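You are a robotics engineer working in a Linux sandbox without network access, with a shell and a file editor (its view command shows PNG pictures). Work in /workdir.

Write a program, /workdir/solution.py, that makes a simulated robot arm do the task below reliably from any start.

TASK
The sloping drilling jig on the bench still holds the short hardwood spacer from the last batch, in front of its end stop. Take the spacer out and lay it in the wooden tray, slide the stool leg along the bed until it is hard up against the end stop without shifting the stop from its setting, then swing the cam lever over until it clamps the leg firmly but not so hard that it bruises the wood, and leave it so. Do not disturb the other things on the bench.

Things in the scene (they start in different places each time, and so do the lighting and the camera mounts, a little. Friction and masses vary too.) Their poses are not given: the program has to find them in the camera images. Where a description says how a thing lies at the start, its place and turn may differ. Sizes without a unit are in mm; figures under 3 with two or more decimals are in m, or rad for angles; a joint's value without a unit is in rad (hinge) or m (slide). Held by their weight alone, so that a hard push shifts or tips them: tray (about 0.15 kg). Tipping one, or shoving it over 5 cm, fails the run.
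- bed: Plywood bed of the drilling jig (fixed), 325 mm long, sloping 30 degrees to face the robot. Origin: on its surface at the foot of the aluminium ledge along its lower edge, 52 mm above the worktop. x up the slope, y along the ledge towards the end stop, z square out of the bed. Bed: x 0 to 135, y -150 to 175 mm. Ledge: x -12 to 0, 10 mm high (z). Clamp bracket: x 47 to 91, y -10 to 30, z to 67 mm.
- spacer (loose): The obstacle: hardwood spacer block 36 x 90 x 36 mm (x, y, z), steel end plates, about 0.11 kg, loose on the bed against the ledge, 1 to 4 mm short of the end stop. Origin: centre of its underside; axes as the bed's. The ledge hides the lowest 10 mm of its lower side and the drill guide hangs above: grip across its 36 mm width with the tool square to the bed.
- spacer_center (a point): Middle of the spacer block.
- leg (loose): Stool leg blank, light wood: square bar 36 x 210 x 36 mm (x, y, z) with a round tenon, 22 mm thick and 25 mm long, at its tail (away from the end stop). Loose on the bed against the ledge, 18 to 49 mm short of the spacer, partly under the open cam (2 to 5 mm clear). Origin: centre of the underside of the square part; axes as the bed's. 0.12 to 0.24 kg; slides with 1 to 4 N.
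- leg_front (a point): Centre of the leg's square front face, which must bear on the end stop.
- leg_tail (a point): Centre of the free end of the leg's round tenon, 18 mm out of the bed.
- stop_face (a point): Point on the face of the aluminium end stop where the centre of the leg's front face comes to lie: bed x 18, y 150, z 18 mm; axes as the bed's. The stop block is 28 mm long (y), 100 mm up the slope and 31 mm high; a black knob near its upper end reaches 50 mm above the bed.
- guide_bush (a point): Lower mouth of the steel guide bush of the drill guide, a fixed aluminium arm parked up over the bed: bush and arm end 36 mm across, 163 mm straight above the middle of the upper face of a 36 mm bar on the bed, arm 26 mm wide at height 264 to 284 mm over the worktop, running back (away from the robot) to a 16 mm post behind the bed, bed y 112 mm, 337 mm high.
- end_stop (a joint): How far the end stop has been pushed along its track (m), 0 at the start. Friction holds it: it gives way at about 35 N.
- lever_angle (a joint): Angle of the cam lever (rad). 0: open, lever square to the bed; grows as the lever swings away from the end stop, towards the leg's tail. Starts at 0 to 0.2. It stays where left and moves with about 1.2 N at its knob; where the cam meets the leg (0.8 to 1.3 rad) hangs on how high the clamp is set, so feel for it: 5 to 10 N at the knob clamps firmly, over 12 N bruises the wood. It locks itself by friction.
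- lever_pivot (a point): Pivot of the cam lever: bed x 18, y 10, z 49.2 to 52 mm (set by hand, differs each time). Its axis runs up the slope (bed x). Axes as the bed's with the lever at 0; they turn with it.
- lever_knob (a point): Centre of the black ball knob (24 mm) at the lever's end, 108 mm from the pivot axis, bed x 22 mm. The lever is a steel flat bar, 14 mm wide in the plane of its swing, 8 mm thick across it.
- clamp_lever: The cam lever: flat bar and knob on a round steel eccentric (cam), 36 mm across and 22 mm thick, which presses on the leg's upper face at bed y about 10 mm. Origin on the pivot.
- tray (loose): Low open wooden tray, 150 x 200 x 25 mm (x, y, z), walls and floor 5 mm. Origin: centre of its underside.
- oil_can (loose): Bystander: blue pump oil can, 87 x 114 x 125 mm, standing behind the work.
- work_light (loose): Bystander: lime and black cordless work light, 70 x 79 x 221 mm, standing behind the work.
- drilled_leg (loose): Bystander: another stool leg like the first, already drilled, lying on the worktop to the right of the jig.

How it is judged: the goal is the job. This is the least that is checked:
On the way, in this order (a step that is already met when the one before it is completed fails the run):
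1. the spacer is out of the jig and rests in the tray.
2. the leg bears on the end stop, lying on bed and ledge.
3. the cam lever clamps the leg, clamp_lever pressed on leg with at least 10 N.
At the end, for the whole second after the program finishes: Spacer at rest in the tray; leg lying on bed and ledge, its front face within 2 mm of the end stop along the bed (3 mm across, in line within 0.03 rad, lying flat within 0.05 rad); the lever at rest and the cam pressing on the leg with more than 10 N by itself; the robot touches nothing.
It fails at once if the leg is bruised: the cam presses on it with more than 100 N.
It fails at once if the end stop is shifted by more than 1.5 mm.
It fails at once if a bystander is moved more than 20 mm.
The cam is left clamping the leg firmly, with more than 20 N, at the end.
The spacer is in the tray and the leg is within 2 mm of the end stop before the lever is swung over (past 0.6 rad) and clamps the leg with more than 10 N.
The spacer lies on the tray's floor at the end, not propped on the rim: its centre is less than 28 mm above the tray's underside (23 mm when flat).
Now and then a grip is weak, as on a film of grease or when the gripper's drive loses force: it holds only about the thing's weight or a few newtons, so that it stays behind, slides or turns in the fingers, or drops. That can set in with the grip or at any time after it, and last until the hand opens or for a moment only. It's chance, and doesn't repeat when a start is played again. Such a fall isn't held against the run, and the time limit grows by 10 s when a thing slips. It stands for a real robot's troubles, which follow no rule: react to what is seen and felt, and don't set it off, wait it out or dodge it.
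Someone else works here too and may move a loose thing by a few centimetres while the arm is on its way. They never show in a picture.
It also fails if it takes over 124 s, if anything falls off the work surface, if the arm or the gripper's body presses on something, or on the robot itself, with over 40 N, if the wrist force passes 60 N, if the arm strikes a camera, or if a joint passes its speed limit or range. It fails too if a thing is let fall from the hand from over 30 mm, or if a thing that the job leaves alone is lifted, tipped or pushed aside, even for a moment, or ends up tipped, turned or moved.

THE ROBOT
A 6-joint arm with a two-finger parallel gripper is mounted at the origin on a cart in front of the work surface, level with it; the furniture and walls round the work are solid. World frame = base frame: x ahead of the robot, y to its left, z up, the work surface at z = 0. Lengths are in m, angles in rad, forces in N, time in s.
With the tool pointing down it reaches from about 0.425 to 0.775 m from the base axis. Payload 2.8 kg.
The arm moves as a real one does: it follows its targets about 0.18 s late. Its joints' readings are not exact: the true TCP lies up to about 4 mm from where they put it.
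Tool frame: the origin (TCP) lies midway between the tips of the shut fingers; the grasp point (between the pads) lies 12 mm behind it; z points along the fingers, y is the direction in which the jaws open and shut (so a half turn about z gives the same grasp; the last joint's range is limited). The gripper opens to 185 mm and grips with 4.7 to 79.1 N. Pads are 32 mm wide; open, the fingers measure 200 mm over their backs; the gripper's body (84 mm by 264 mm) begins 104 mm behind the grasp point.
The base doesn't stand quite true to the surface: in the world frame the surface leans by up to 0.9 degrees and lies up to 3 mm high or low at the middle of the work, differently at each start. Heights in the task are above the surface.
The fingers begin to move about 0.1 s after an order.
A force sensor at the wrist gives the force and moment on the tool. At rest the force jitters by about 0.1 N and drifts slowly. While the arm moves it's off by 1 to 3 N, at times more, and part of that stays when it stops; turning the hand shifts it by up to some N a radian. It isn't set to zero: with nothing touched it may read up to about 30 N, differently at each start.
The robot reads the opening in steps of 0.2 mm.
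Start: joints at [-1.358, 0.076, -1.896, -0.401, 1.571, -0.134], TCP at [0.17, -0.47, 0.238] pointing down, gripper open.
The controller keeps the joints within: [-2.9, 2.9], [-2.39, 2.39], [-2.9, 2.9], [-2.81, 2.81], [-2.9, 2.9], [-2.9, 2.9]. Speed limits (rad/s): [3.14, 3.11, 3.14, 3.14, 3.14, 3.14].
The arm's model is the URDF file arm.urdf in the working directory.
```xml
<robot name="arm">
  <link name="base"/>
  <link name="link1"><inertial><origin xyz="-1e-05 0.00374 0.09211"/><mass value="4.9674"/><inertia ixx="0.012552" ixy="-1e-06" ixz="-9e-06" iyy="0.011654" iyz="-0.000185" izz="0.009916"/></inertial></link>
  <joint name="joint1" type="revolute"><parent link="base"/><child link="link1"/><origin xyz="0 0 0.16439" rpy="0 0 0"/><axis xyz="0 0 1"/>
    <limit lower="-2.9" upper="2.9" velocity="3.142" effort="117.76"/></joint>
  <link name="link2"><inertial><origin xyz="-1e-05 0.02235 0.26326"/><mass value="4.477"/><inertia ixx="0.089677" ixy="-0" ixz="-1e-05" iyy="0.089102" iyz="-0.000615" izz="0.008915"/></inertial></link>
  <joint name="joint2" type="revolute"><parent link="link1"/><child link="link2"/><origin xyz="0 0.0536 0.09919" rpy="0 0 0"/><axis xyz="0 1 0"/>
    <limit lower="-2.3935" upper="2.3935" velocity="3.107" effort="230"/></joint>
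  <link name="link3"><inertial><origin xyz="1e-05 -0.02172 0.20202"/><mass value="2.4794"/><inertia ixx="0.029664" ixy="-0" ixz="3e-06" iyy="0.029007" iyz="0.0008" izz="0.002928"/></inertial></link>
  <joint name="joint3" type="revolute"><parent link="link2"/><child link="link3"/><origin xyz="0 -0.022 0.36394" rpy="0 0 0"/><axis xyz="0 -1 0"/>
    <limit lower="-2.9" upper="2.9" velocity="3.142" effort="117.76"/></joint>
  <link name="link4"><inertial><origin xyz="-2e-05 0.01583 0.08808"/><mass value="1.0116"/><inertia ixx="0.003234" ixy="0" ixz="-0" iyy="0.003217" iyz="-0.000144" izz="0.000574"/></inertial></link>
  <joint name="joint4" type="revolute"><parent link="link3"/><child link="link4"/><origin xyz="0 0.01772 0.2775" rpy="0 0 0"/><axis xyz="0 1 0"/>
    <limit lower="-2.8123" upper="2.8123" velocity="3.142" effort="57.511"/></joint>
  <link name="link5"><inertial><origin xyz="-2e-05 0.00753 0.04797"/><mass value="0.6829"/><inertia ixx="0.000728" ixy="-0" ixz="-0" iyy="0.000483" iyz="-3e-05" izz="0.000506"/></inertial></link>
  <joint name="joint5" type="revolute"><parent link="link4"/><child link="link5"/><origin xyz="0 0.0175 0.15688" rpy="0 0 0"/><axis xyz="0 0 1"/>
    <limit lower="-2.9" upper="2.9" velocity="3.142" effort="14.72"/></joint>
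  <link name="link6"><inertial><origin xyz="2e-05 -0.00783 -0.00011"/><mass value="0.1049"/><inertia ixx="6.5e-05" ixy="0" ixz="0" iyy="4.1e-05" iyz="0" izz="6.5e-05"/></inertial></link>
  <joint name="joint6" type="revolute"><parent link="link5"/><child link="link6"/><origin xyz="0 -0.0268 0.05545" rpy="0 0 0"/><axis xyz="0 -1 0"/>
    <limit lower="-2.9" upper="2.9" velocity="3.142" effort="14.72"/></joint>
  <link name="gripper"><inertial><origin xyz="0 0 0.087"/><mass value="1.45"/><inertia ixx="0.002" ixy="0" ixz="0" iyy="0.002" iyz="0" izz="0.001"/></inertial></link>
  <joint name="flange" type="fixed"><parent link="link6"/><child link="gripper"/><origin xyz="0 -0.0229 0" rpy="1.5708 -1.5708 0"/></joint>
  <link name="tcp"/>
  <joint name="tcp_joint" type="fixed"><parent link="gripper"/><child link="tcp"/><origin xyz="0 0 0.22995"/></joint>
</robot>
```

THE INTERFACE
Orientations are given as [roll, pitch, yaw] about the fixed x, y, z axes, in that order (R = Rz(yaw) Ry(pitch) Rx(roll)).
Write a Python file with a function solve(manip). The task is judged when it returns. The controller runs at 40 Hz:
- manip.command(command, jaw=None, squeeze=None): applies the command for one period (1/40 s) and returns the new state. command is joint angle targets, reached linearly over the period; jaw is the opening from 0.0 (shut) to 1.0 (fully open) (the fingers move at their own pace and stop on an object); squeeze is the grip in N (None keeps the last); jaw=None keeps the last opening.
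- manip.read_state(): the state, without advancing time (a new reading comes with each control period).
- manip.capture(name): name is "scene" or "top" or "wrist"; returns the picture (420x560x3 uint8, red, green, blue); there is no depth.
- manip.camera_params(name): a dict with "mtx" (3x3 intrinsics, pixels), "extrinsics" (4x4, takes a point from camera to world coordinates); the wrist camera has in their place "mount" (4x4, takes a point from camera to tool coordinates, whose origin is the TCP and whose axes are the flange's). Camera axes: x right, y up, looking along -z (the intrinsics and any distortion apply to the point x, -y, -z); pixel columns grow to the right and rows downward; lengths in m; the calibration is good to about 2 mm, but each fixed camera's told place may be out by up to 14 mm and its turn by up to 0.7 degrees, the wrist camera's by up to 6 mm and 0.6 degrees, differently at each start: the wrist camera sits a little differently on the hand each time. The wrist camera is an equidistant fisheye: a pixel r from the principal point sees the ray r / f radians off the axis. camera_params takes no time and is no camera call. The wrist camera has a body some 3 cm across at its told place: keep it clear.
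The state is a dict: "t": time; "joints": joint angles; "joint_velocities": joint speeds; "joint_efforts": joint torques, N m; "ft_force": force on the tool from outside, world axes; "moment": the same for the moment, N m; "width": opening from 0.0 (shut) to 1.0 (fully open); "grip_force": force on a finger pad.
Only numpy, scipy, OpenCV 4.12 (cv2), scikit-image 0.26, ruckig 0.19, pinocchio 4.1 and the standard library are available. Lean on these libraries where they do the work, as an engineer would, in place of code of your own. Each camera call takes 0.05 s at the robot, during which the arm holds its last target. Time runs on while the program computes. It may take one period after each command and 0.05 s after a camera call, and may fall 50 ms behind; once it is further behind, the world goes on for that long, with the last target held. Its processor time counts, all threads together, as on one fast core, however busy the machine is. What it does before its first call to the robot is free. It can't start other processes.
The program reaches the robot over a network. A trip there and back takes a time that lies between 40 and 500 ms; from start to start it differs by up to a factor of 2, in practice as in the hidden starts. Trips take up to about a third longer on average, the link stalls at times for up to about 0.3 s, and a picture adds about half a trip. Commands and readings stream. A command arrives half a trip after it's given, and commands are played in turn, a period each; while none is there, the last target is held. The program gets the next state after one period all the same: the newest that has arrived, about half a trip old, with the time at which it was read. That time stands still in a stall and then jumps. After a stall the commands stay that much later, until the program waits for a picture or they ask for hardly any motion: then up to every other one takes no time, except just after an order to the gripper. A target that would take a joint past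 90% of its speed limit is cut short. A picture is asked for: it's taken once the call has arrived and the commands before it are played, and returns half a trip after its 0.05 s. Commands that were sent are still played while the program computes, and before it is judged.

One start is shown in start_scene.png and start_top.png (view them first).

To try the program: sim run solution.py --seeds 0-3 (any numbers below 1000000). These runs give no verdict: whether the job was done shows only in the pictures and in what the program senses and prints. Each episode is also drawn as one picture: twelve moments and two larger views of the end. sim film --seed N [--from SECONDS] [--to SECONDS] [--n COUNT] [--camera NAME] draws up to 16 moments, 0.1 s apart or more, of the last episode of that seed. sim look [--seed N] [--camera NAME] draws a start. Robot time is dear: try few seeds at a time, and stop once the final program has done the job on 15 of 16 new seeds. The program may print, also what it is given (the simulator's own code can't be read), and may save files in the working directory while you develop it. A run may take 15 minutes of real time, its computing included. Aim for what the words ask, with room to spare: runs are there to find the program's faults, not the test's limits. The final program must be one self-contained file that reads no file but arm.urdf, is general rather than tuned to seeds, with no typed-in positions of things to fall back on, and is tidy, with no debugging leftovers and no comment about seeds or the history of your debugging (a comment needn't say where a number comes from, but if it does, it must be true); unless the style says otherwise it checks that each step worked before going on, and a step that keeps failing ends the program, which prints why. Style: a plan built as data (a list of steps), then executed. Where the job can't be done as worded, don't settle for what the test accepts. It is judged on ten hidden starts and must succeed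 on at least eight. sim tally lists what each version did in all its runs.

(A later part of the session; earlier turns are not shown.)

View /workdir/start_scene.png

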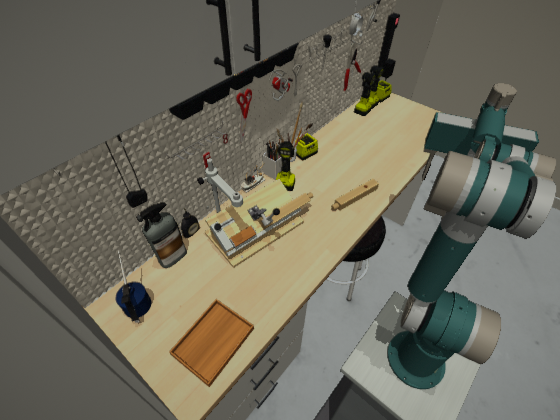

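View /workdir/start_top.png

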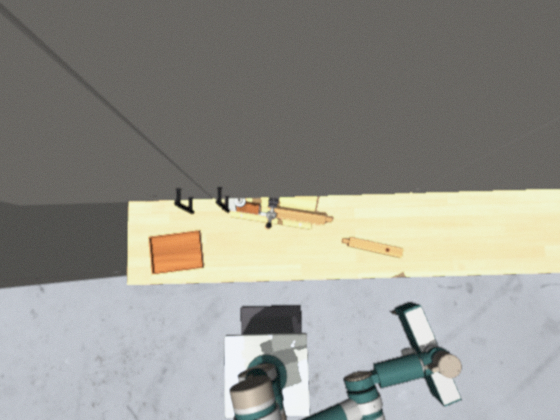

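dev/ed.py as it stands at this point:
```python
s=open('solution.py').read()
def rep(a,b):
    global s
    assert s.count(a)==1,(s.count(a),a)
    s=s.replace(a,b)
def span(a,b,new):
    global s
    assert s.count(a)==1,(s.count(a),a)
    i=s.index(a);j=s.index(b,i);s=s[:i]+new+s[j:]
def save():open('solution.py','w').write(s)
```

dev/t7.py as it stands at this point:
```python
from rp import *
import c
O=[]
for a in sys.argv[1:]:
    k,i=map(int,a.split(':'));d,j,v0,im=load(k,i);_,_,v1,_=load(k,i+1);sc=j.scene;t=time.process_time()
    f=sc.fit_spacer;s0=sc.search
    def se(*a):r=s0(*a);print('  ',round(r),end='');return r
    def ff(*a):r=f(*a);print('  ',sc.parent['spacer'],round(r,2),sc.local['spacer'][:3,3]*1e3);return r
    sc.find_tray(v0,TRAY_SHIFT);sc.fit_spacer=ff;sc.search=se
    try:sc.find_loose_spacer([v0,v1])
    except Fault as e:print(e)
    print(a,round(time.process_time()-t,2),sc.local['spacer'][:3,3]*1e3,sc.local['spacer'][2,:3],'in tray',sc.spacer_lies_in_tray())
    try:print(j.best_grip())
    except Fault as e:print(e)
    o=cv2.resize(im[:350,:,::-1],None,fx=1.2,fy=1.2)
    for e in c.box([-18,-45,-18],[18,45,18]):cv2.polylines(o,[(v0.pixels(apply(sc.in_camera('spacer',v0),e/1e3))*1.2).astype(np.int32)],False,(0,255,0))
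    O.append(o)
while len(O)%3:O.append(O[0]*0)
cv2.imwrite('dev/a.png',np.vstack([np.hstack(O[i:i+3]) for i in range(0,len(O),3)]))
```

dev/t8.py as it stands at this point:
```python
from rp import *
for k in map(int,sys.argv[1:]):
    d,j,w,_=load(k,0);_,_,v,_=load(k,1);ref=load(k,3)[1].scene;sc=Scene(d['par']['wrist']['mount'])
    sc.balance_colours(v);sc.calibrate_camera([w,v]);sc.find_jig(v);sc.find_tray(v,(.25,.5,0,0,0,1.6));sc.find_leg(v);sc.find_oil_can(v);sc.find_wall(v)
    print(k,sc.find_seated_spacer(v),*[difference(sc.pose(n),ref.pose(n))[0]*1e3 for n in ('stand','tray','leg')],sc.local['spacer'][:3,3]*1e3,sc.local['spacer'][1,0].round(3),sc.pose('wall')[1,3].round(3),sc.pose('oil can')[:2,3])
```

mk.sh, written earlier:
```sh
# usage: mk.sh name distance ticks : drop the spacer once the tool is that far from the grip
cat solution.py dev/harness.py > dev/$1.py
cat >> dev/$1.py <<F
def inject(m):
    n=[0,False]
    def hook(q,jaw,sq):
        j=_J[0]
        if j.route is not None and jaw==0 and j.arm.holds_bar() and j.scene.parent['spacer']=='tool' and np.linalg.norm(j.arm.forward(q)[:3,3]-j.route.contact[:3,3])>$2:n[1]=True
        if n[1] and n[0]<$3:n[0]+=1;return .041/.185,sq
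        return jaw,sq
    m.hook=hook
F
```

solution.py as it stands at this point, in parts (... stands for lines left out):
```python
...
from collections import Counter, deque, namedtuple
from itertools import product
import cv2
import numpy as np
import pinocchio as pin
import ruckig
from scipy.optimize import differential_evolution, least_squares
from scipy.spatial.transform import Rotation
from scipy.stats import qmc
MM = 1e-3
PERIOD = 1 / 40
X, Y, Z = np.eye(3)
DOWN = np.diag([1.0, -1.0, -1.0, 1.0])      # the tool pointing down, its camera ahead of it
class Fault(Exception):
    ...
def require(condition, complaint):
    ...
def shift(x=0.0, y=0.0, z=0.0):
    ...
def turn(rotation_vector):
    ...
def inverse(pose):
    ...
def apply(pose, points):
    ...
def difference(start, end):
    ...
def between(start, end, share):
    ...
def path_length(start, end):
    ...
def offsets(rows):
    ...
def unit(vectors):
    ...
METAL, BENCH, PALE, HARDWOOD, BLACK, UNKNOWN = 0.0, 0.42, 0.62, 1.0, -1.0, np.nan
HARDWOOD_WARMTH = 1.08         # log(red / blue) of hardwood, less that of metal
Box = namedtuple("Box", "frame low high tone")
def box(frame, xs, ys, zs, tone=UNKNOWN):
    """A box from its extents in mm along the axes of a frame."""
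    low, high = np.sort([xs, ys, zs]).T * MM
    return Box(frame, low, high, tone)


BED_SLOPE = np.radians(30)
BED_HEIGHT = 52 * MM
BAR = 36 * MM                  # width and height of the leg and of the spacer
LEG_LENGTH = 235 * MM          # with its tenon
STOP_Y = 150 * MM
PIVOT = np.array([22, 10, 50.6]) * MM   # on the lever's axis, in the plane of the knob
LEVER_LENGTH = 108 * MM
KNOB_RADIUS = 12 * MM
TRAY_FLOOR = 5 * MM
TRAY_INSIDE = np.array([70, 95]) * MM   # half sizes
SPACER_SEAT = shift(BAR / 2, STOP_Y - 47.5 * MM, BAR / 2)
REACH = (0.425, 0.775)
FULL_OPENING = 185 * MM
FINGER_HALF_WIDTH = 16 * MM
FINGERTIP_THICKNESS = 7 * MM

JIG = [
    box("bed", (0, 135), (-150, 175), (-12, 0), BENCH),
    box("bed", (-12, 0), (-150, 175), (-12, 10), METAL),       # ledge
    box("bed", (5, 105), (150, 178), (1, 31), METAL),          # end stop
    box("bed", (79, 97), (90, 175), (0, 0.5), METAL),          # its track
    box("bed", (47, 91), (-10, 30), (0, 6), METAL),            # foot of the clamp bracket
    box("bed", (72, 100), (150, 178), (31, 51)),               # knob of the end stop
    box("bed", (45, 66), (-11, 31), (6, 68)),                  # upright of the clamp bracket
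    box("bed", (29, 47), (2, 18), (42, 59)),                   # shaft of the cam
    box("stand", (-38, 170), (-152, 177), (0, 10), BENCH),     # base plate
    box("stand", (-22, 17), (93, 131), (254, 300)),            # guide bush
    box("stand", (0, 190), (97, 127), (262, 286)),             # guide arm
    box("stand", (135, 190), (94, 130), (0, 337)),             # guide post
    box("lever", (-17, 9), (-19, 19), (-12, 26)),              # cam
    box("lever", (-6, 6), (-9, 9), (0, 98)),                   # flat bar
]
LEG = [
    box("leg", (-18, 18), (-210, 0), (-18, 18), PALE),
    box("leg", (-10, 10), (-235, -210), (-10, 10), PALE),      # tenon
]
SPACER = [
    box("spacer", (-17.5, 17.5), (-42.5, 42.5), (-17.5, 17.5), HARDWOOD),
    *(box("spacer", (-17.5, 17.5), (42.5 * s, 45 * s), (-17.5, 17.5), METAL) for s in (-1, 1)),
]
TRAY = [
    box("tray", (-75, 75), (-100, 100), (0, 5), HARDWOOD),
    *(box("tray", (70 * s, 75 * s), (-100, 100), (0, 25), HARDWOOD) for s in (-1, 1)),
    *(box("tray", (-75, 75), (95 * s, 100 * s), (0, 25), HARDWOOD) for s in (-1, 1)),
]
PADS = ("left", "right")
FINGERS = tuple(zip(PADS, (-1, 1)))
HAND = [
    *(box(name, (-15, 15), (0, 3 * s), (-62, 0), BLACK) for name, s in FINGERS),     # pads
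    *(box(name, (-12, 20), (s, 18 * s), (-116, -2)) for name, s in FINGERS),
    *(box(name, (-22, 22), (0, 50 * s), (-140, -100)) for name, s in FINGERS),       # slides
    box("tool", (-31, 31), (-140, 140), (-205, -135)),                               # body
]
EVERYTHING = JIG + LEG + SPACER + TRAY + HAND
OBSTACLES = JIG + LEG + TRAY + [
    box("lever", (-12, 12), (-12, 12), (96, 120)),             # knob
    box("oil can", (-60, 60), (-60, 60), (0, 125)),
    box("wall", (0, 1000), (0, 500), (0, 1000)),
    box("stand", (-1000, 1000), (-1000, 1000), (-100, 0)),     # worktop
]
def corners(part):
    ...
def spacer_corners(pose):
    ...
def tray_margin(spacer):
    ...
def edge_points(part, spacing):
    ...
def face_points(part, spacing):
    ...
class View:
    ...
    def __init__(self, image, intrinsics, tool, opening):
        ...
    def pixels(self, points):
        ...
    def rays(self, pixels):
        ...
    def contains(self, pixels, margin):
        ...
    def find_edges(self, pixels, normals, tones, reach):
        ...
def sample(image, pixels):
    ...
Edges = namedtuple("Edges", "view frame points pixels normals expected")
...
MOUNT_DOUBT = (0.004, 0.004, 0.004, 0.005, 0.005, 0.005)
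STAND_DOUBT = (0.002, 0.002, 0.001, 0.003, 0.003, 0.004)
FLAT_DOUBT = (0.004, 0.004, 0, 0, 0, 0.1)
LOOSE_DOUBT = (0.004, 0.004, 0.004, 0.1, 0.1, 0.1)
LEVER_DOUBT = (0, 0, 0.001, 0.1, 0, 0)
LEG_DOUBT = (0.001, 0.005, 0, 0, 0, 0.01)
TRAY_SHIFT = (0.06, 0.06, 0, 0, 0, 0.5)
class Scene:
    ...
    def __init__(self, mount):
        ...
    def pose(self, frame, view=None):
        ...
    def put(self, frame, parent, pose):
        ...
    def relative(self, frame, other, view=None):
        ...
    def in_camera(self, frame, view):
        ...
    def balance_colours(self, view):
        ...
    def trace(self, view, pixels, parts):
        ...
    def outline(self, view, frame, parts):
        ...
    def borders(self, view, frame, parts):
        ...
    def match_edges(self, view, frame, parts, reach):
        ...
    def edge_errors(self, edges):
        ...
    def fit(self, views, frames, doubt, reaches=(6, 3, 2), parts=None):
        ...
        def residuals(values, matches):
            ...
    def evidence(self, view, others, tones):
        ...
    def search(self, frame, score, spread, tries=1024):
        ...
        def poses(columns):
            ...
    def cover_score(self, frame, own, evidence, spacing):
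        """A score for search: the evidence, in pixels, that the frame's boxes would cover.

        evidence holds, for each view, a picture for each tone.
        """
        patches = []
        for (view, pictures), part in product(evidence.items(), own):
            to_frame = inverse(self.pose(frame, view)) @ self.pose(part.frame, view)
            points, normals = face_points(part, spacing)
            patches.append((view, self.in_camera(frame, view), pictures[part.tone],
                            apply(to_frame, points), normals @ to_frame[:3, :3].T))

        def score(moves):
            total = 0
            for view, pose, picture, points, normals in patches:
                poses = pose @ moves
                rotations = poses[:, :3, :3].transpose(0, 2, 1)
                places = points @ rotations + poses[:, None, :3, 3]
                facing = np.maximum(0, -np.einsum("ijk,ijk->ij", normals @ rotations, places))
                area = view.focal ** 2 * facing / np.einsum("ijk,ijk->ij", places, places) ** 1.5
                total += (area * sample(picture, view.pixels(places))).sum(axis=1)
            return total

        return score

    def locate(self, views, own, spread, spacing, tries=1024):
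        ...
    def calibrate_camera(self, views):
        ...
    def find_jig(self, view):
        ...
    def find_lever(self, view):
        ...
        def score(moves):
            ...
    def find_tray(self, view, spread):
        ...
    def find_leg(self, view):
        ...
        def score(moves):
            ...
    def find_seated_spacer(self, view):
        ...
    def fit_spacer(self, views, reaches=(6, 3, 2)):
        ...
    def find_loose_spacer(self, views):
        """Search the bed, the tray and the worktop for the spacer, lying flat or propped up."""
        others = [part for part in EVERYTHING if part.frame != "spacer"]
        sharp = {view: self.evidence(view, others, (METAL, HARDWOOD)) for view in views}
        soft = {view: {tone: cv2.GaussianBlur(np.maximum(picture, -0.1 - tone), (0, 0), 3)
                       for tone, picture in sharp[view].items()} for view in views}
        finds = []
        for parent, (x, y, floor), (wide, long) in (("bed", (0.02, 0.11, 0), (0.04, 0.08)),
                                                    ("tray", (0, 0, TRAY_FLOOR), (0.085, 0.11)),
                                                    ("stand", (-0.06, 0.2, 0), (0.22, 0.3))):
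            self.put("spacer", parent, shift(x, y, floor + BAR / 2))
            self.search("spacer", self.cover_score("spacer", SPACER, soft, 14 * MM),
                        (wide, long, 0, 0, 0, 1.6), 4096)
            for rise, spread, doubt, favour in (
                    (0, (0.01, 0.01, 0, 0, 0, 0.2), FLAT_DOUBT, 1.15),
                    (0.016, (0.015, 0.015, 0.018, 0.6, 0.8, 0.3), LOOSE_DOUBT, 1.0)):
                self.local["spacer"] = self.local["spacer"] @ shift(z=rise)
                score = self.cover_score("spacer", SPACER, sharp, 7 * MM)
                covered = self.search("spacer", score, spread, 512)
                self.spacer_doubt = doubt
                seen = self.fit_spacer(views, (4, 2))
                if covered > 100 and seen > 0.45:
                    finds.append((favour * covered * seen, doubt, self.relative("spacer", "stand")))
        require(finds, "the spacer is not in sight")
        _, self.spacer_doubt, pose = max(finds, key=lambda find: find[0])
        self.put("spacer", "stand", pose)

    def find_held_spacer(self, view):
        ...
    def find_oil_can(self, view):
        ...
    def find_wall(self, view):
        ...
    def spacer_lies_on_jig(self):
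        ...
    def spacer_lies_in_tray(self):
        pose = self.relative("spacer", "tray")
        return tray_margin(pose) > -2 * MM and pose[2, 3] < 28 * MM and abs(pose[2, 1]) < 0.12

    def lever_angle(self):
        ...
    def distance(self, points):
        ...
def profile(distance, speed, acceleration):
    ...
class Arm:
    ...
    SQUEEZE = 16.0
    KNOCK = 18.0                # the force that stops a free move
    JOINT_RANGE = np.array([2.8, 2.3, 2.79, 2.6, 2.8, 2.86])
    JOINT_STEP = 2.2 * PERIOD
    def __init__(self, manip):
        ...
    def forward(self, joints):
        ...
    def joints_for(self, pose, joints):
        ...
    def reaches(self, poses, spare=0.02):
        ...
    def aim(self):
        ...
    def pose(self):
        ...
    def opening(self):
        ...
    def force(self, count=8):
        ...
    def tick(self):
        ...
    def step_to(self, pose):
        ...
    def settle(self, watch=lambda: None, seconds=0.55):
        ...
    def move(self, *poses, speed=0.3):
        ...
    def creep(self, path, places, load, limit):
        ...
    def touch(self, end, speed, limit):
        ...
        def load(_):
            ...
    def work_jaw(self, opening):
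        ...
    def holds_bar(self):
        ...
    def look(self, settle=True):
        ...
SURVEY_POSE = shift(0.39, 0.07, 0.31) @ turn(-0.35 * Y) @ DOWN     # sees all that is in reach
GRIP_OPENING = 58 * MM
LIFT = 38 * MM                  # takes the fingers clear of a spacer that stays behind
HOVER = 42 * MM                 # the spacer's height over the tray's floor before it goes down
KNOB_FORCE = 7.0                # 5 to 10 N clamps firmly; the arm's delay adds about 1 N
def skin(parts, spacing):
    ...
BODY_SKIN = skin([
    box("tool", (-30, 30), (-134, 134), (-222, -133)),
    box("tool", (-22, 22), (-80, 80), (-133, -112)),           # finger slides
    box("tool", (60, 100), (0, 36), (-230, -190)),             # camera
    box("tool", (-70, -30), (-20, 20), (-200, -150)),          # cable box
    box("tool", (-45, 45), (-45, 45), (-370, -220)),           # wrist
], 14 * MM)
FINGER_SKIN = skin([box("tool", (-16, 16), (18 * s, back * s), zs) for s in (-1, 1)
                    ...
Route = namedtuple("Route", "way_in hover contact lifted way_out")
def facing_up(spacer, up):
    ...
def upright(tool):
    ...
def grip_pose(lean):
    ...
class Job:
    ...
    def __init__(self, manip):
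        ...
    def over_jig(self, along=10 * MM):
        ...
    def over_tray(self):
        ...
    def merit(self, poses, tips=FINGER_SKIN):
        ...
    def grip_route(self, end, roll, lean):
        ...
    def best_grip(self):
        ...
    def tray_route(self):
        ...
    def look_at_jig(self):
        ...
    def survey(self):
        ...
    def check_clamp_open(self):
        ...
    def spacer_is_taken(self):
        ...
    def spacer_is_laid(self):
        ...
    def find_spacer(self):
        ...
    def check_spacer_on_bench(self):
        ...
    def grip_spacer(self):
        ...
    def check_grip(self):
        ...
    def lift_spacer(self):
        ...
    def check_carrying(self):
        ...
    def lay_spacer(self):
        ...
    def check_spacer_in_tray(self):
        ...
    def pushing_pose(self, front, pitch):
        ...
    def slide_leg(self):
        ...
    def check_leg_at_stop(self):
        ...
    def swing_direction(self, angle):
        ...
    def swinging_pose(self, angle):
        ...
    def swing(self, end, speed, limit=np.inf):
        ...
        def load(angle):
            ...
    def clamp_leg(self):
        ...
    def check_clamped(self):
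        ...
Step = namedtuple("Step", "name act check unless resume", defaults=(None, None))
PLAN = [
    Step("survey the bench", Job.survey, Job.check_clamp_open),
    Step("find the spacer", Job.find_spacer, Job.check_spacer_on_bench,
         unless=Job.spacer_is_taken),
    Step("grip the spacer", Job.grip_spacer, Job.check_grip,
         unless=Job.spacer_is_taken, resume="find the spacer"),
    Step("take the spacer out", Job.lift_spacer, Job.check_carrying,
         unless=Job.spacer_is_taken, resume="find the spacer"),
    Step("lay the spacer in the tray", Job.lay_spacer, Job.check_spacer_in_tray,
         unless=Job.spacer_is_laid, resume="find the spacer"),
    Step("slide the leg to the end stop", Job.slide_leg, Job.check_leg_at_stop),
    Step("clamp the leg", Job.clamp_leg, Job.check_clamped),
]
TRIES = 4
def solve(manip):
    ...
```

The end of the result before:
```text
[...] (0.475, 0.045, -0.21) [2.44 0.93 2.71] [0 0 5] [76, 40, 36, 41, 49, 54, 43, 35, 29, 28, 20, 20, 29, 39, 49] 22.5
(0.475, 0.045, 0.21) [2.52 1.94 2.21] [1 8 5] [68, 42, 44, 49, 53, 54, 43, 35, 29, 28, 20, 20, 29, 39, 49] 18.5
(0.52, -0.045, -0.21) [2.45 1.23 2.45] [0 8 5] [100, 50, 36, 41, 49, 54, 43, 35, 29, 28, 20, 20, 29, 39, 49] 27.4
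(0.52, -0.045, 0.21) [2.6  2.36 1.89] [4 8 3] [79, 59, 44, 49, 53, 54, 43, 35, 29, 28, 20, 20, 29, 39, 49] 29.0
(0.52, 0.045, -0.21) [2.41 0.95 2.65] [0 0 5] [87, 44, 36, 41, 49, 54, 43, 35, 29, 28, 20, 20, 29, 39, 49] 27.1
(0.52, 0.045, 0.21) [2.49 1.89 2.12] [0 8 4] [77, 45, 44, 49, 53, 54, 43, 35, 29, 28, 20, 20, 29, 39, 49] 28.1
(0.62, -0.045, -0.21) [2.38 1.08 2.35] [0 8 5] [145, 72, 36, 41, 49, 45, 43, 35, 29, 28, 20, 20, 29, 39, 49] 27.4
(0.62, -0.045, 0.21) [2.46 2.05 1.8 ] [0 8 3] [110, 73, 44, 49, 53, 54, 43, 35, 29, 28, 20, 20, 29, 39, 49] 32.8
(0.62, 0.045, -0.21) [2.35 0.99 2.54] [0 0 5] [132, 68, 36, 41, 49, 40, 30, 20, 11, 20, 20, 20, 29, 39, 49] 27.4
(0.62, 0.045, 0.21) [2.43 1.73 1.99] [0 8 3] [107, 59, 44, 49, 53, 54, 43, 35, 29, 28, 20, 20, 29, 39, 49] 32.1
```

```bash
cd /workdir; python - <<'E'
import sys;sys.path[:0]=['dev']
from ed import *
rep('''            points, normals = face_points(part, spacing)
''','''            points, normals = face_points(part, spacing)
            for other in (other for other in own if other.frame == part.frame):
                outside = points + 0.5 * MM * unit(normals)
                bare = ((outside < other.low) | (outside > other.high)).any(axis=1)
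                points, normals = points[bare], normals[bare]
''')
rep('(-15, 15), (0, 3 * s)','(-16, 16), (0, 3 * s)')
rep('(-12, 20), (s, 18 * s)','(-13, 20), (s, 18 * s)')
rep('covered > 100 and seen','covered > 50 and seen')
rep('FLAT_DOUBT, 1.15','FLAT_DOUBT, 1.3')
save()
E
export OMP_NUM_THREADS=1; python dev/t7.py 8:5 9:5 9:12 10:6; python dev/t8.py 3 4 5 6
```

View /workdir/dev/a.png

```text
   -1814   -1583   bed 0.0 [ 69.9179 166.9812  18.    ]
   -671   bed 0.0 [ 87.0839 161.523   45.1961]
   -23   -174   tray 0.41 [-32.8241  63.8815  23.    ]
   -75   tray 0.76 [-33.8213  72.7783  20.7897]
   1678   1795   stand 0.81 [-142.7467  117.6444   18.    ]
   2033   stand 0.7 [-142.3714  115.5558   21.6926]
8:5 1.33 [-142.7467  117.6444   18.    ] [ 0. -0.  1.] in tray False
[3.141592653589793, 0, -0.7]
   -1179   -657   bed 0.07 [  4.3892 197.2156  18.    ]
   751   bed 0.13 [  3.5756 206.2734  16.7787]
   1   -39   tray 0.73 [-32.8876  76.6393  23.    ]
   48   tray 0.44 [-32.4768  73.6699  42.1635]
   2696   2975   stand 0.78 [ 11.6201 223.4024  18.    ]
   3192   stand 0.81 [ 11.6215 223.1795  19.1547]
9:5 1.19 [ 11.6201 223.4024  18.    ] [0. 0. 1.] in tray False
[3.141592653589793, 0, -0.35]
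   -1899   -2143   bed 0.01 [46.0116 21.7361 18.    ]
   -1073   bed 0.05 [48.2734  5.6227 38.2681]
   75   192   tray 0.82 [ -0.8517 -39.0479  23.    ]
   199   tray 0.84 [ -0.4312 -38.2423  22.9466]
   225   249   stand 0.0 [-270.6812  150.3141   18.    ]
   529   stand 0.0 [-252.0044  140.4044   16.1951]
9:12 1.2 [-34.8626 379.4753  25.55  ] [-0. -0.  1.] in tray True
[3.141592653589793, 0, 0]
   -1658   -1868   bed 0.01 [45.2244 25.9635 18.    ]
   -1453   bed 0.19 [56.0884 14.3731 36.998 ]
   159   286   tray 0.75 [-12.7681 -20.2617  23.    ]
   340   tray 0.87 [-13.4137 -20.4792  25.7515]
   371   401   stand 0.0 [-274.019   479.1413   18.    ]
   860   stand 0.0 [-253.5059  484.1673   18.5802]
10:6 1.22 [-78.4977 299.0445  25.0049] [0.0039 0.0219 0.9998] in tray True
[0, 0, 0]
3 True [ 1.04 -1.6   1.39] [ 1.53 -1.51  1.24] [ 1.07 -1.68  1.37] [ 18.3  102.26  18.  ] 0.004 0.525 [0.7  0.37]
4 True [ 1.71 -1.92  0.93] [ 1.64 -1.93  0.99] [ 1.7  -1.85  0.92] [ 18.44 102.54  18.  ] 0.005 0.532 [0.67 0.39]
5 True [ 0.96 -0.9   0.7 ] [ 1.82 -0.82  1.3 ] [ 0.95 -0.86  0.71] [ 17.88 101.83  18.  ] -0.004 0.533 [0.67 0.3 ]
6 True [ 2.2  -1.5  -0.84] [ 2.09 -1.59 -1.14] [ 2.12 -1.76 -0.84] [ 17.85 102.09  18.  ] 0.001 0.53 [0.67 0.39]
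```

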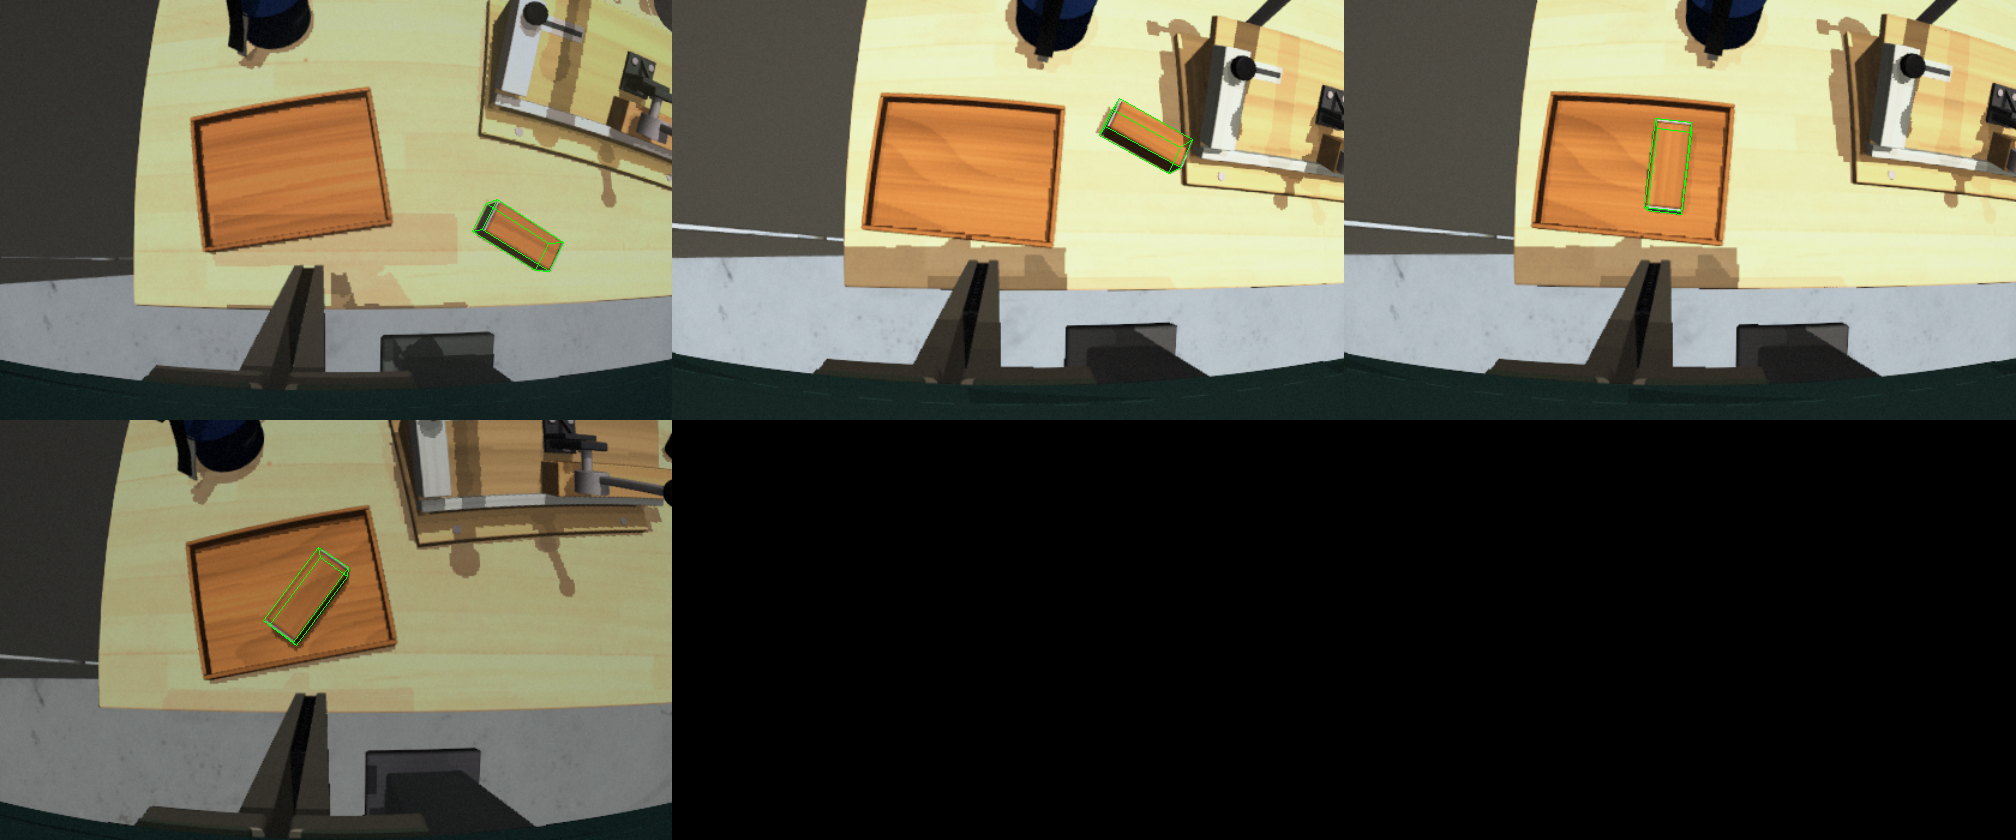

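```bash
cd /workdir; sed -i 's/covered > 50 and seen/covered > 90 and seen/; s/pose\[2, 3\] < 28 \* MM and abs(pose\[2, 1\]) < 0.12/pose[2, 3] < 29 * MM and abs(pose[2, 1]) < 0.1/' solution.py
bash dev/mk.sh dropA 0.036 14; bash dev/mk.sh dropB 0.06 14; bash dev/mk.sh dropC 0.15 14;  bash dev/mk.sh dropD 0.1 14
sim run dev/dropA.py --seeds 7; sim run dev/dropB.py --seeds 4; sim run dev/dropC.py --seeds 8-9; sim run dev/dropD.py --seeds 10
```

```text
seed 7: ran (104.2 s, 3.24 s of it while the program computed)
  peaks (forces smoothed over 0.04 s; joint_speed as a share of its limit): {'wrist_N': 19.82, 'joint_speed': 0.63}
  printed:
      4.6 s  done: survey the bench
      4.6 s  done: find the spacer
     14.1 s  done: grip the spacer
     16.9 s  could not take the spacer out: the spacer slipped out of the fingers
     28.3 s  done: find the spacer
     37.5 s  done: grip the spacer
     40.9 s  done: take the spacer out
     56.1 s  done: lay the spacer in the tray
     79.0 s  done: slide the leg to the end stop
    102.5 s  done: clamp the leg
    The leg is clamped, with 7.9 N at the knob.
    record 11
seed 7 drawn, picture: /workdir/pics/film_21_7.png
1 run
seed 4: ran (99.05 s, 3.49 s of it while the program computed)
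  peaks (forces smoothed over 0.04 s; joint_speed as a share of its limit): {'wrist_N': 10.28, 'joint_speed': 0.66}
  printed:
      3.9 s  done: survey the bench
      3.9 s  done: find the spacer
     12.4 s  done: grip the spacer
     15.5 s  done: take the spacer out
     17.9 s  could not lay the spacer in the tray: the spacer slipped out of the fingers
     25.0 s  done: find the spacer
     34.1 s  done: grip the spacer
     37.0 s  done: take the spacer out
     50.9 s  done: lay the spacer in the tray
     71.8 s  done: slide the leg to the end stop
     97.5 s  done: clamp the leg
    The leg is clamped, with 7.6 N at the knob.
    record 12
seed 4 drawn, picture: /workdir/pics/film_22_4.png
1 run
seed 8: ran (78.99 s, 2.08 s of it while the program computed)
  peaks (forces smoothed over 0.04 s; joint_speed as a share of its limit): {'wrist_N': 10.42, 'joint_speed': 0.69}; upsets: ['tray was moved 16 mm at 18.1 s']
  printed:
      4.3 s  done: survey the bench
      4.3 s  done: find the spacer
     13.5 s  done: grip the spacer
     16.5 s  done: take the spacer out
     34.6 s  done: lay the spacer in the tray
     56.7 s  done: slide the leg to the end stop
     77.3 s  done: clamp the leg
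    The leg is clamped, with 8.4 N at the knob.
    record 13
seed 9: ran (112.7 s, 4.6 s of it while the program computed)
  peaks (forces smoothed over 0.04 s; joint_speed as a share of its limit): {'wrist_N': 8.56, 'joint_speed': 0.66}; upsets: ['tray was moved 22 mm at 16.4 s']
  printed:
      3.8 s  done: survey the bench
      3.8 s  done: find the spacer
     12.3 s  done: grip the spacer
     15.1 s  done: take the spacer out
     18.6 s  could not lay the spacer in the tray: the tray is not in sight
     30.4 s  could not lay the spacer in the tray: the tray is not in sight
     35.1 s  could not find the spacer: the tray is not in sight
     40.4 s  done: find the spacer
     49.1 s  done: grip the spacer
     51.9 s  done: take the spacer out
     64.4 s  done: lay the spacer in the tray
     85.2 s  done: slide the leg to the end stop
    111.1 s  done: clamp the leg
    The leg is clamped, with 7.9 N at the knob.
    record 14
seed 8 drawn, picture: /workdir/pics/film_24_8.png
seed 9 drawn, picture: /workdir/pics/film_24_9.png
2 run
seed 10: stopped at 18.67 s: the arm or the gripper's body pressed on something with over 40 N (arm wrist2 on tall_cabinet_c1) (18.67 s, 1.07 s of it while the program computed)
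  peaks (forces smoothed over 0.04 s; joint_speed as a share of its limit): {'wrist_N': 3.58, 'joint_speed': 0.58}
  printed:
      4.1 s  done: survey the bench
      4.1 s  done: find the spacer
     13.3 s  done: grip the spacer
     16.4 s  done: take the spacer out
    record 15
seed 10 drawn, picture: /workdir/pics/film_25_10.png
1 run
```

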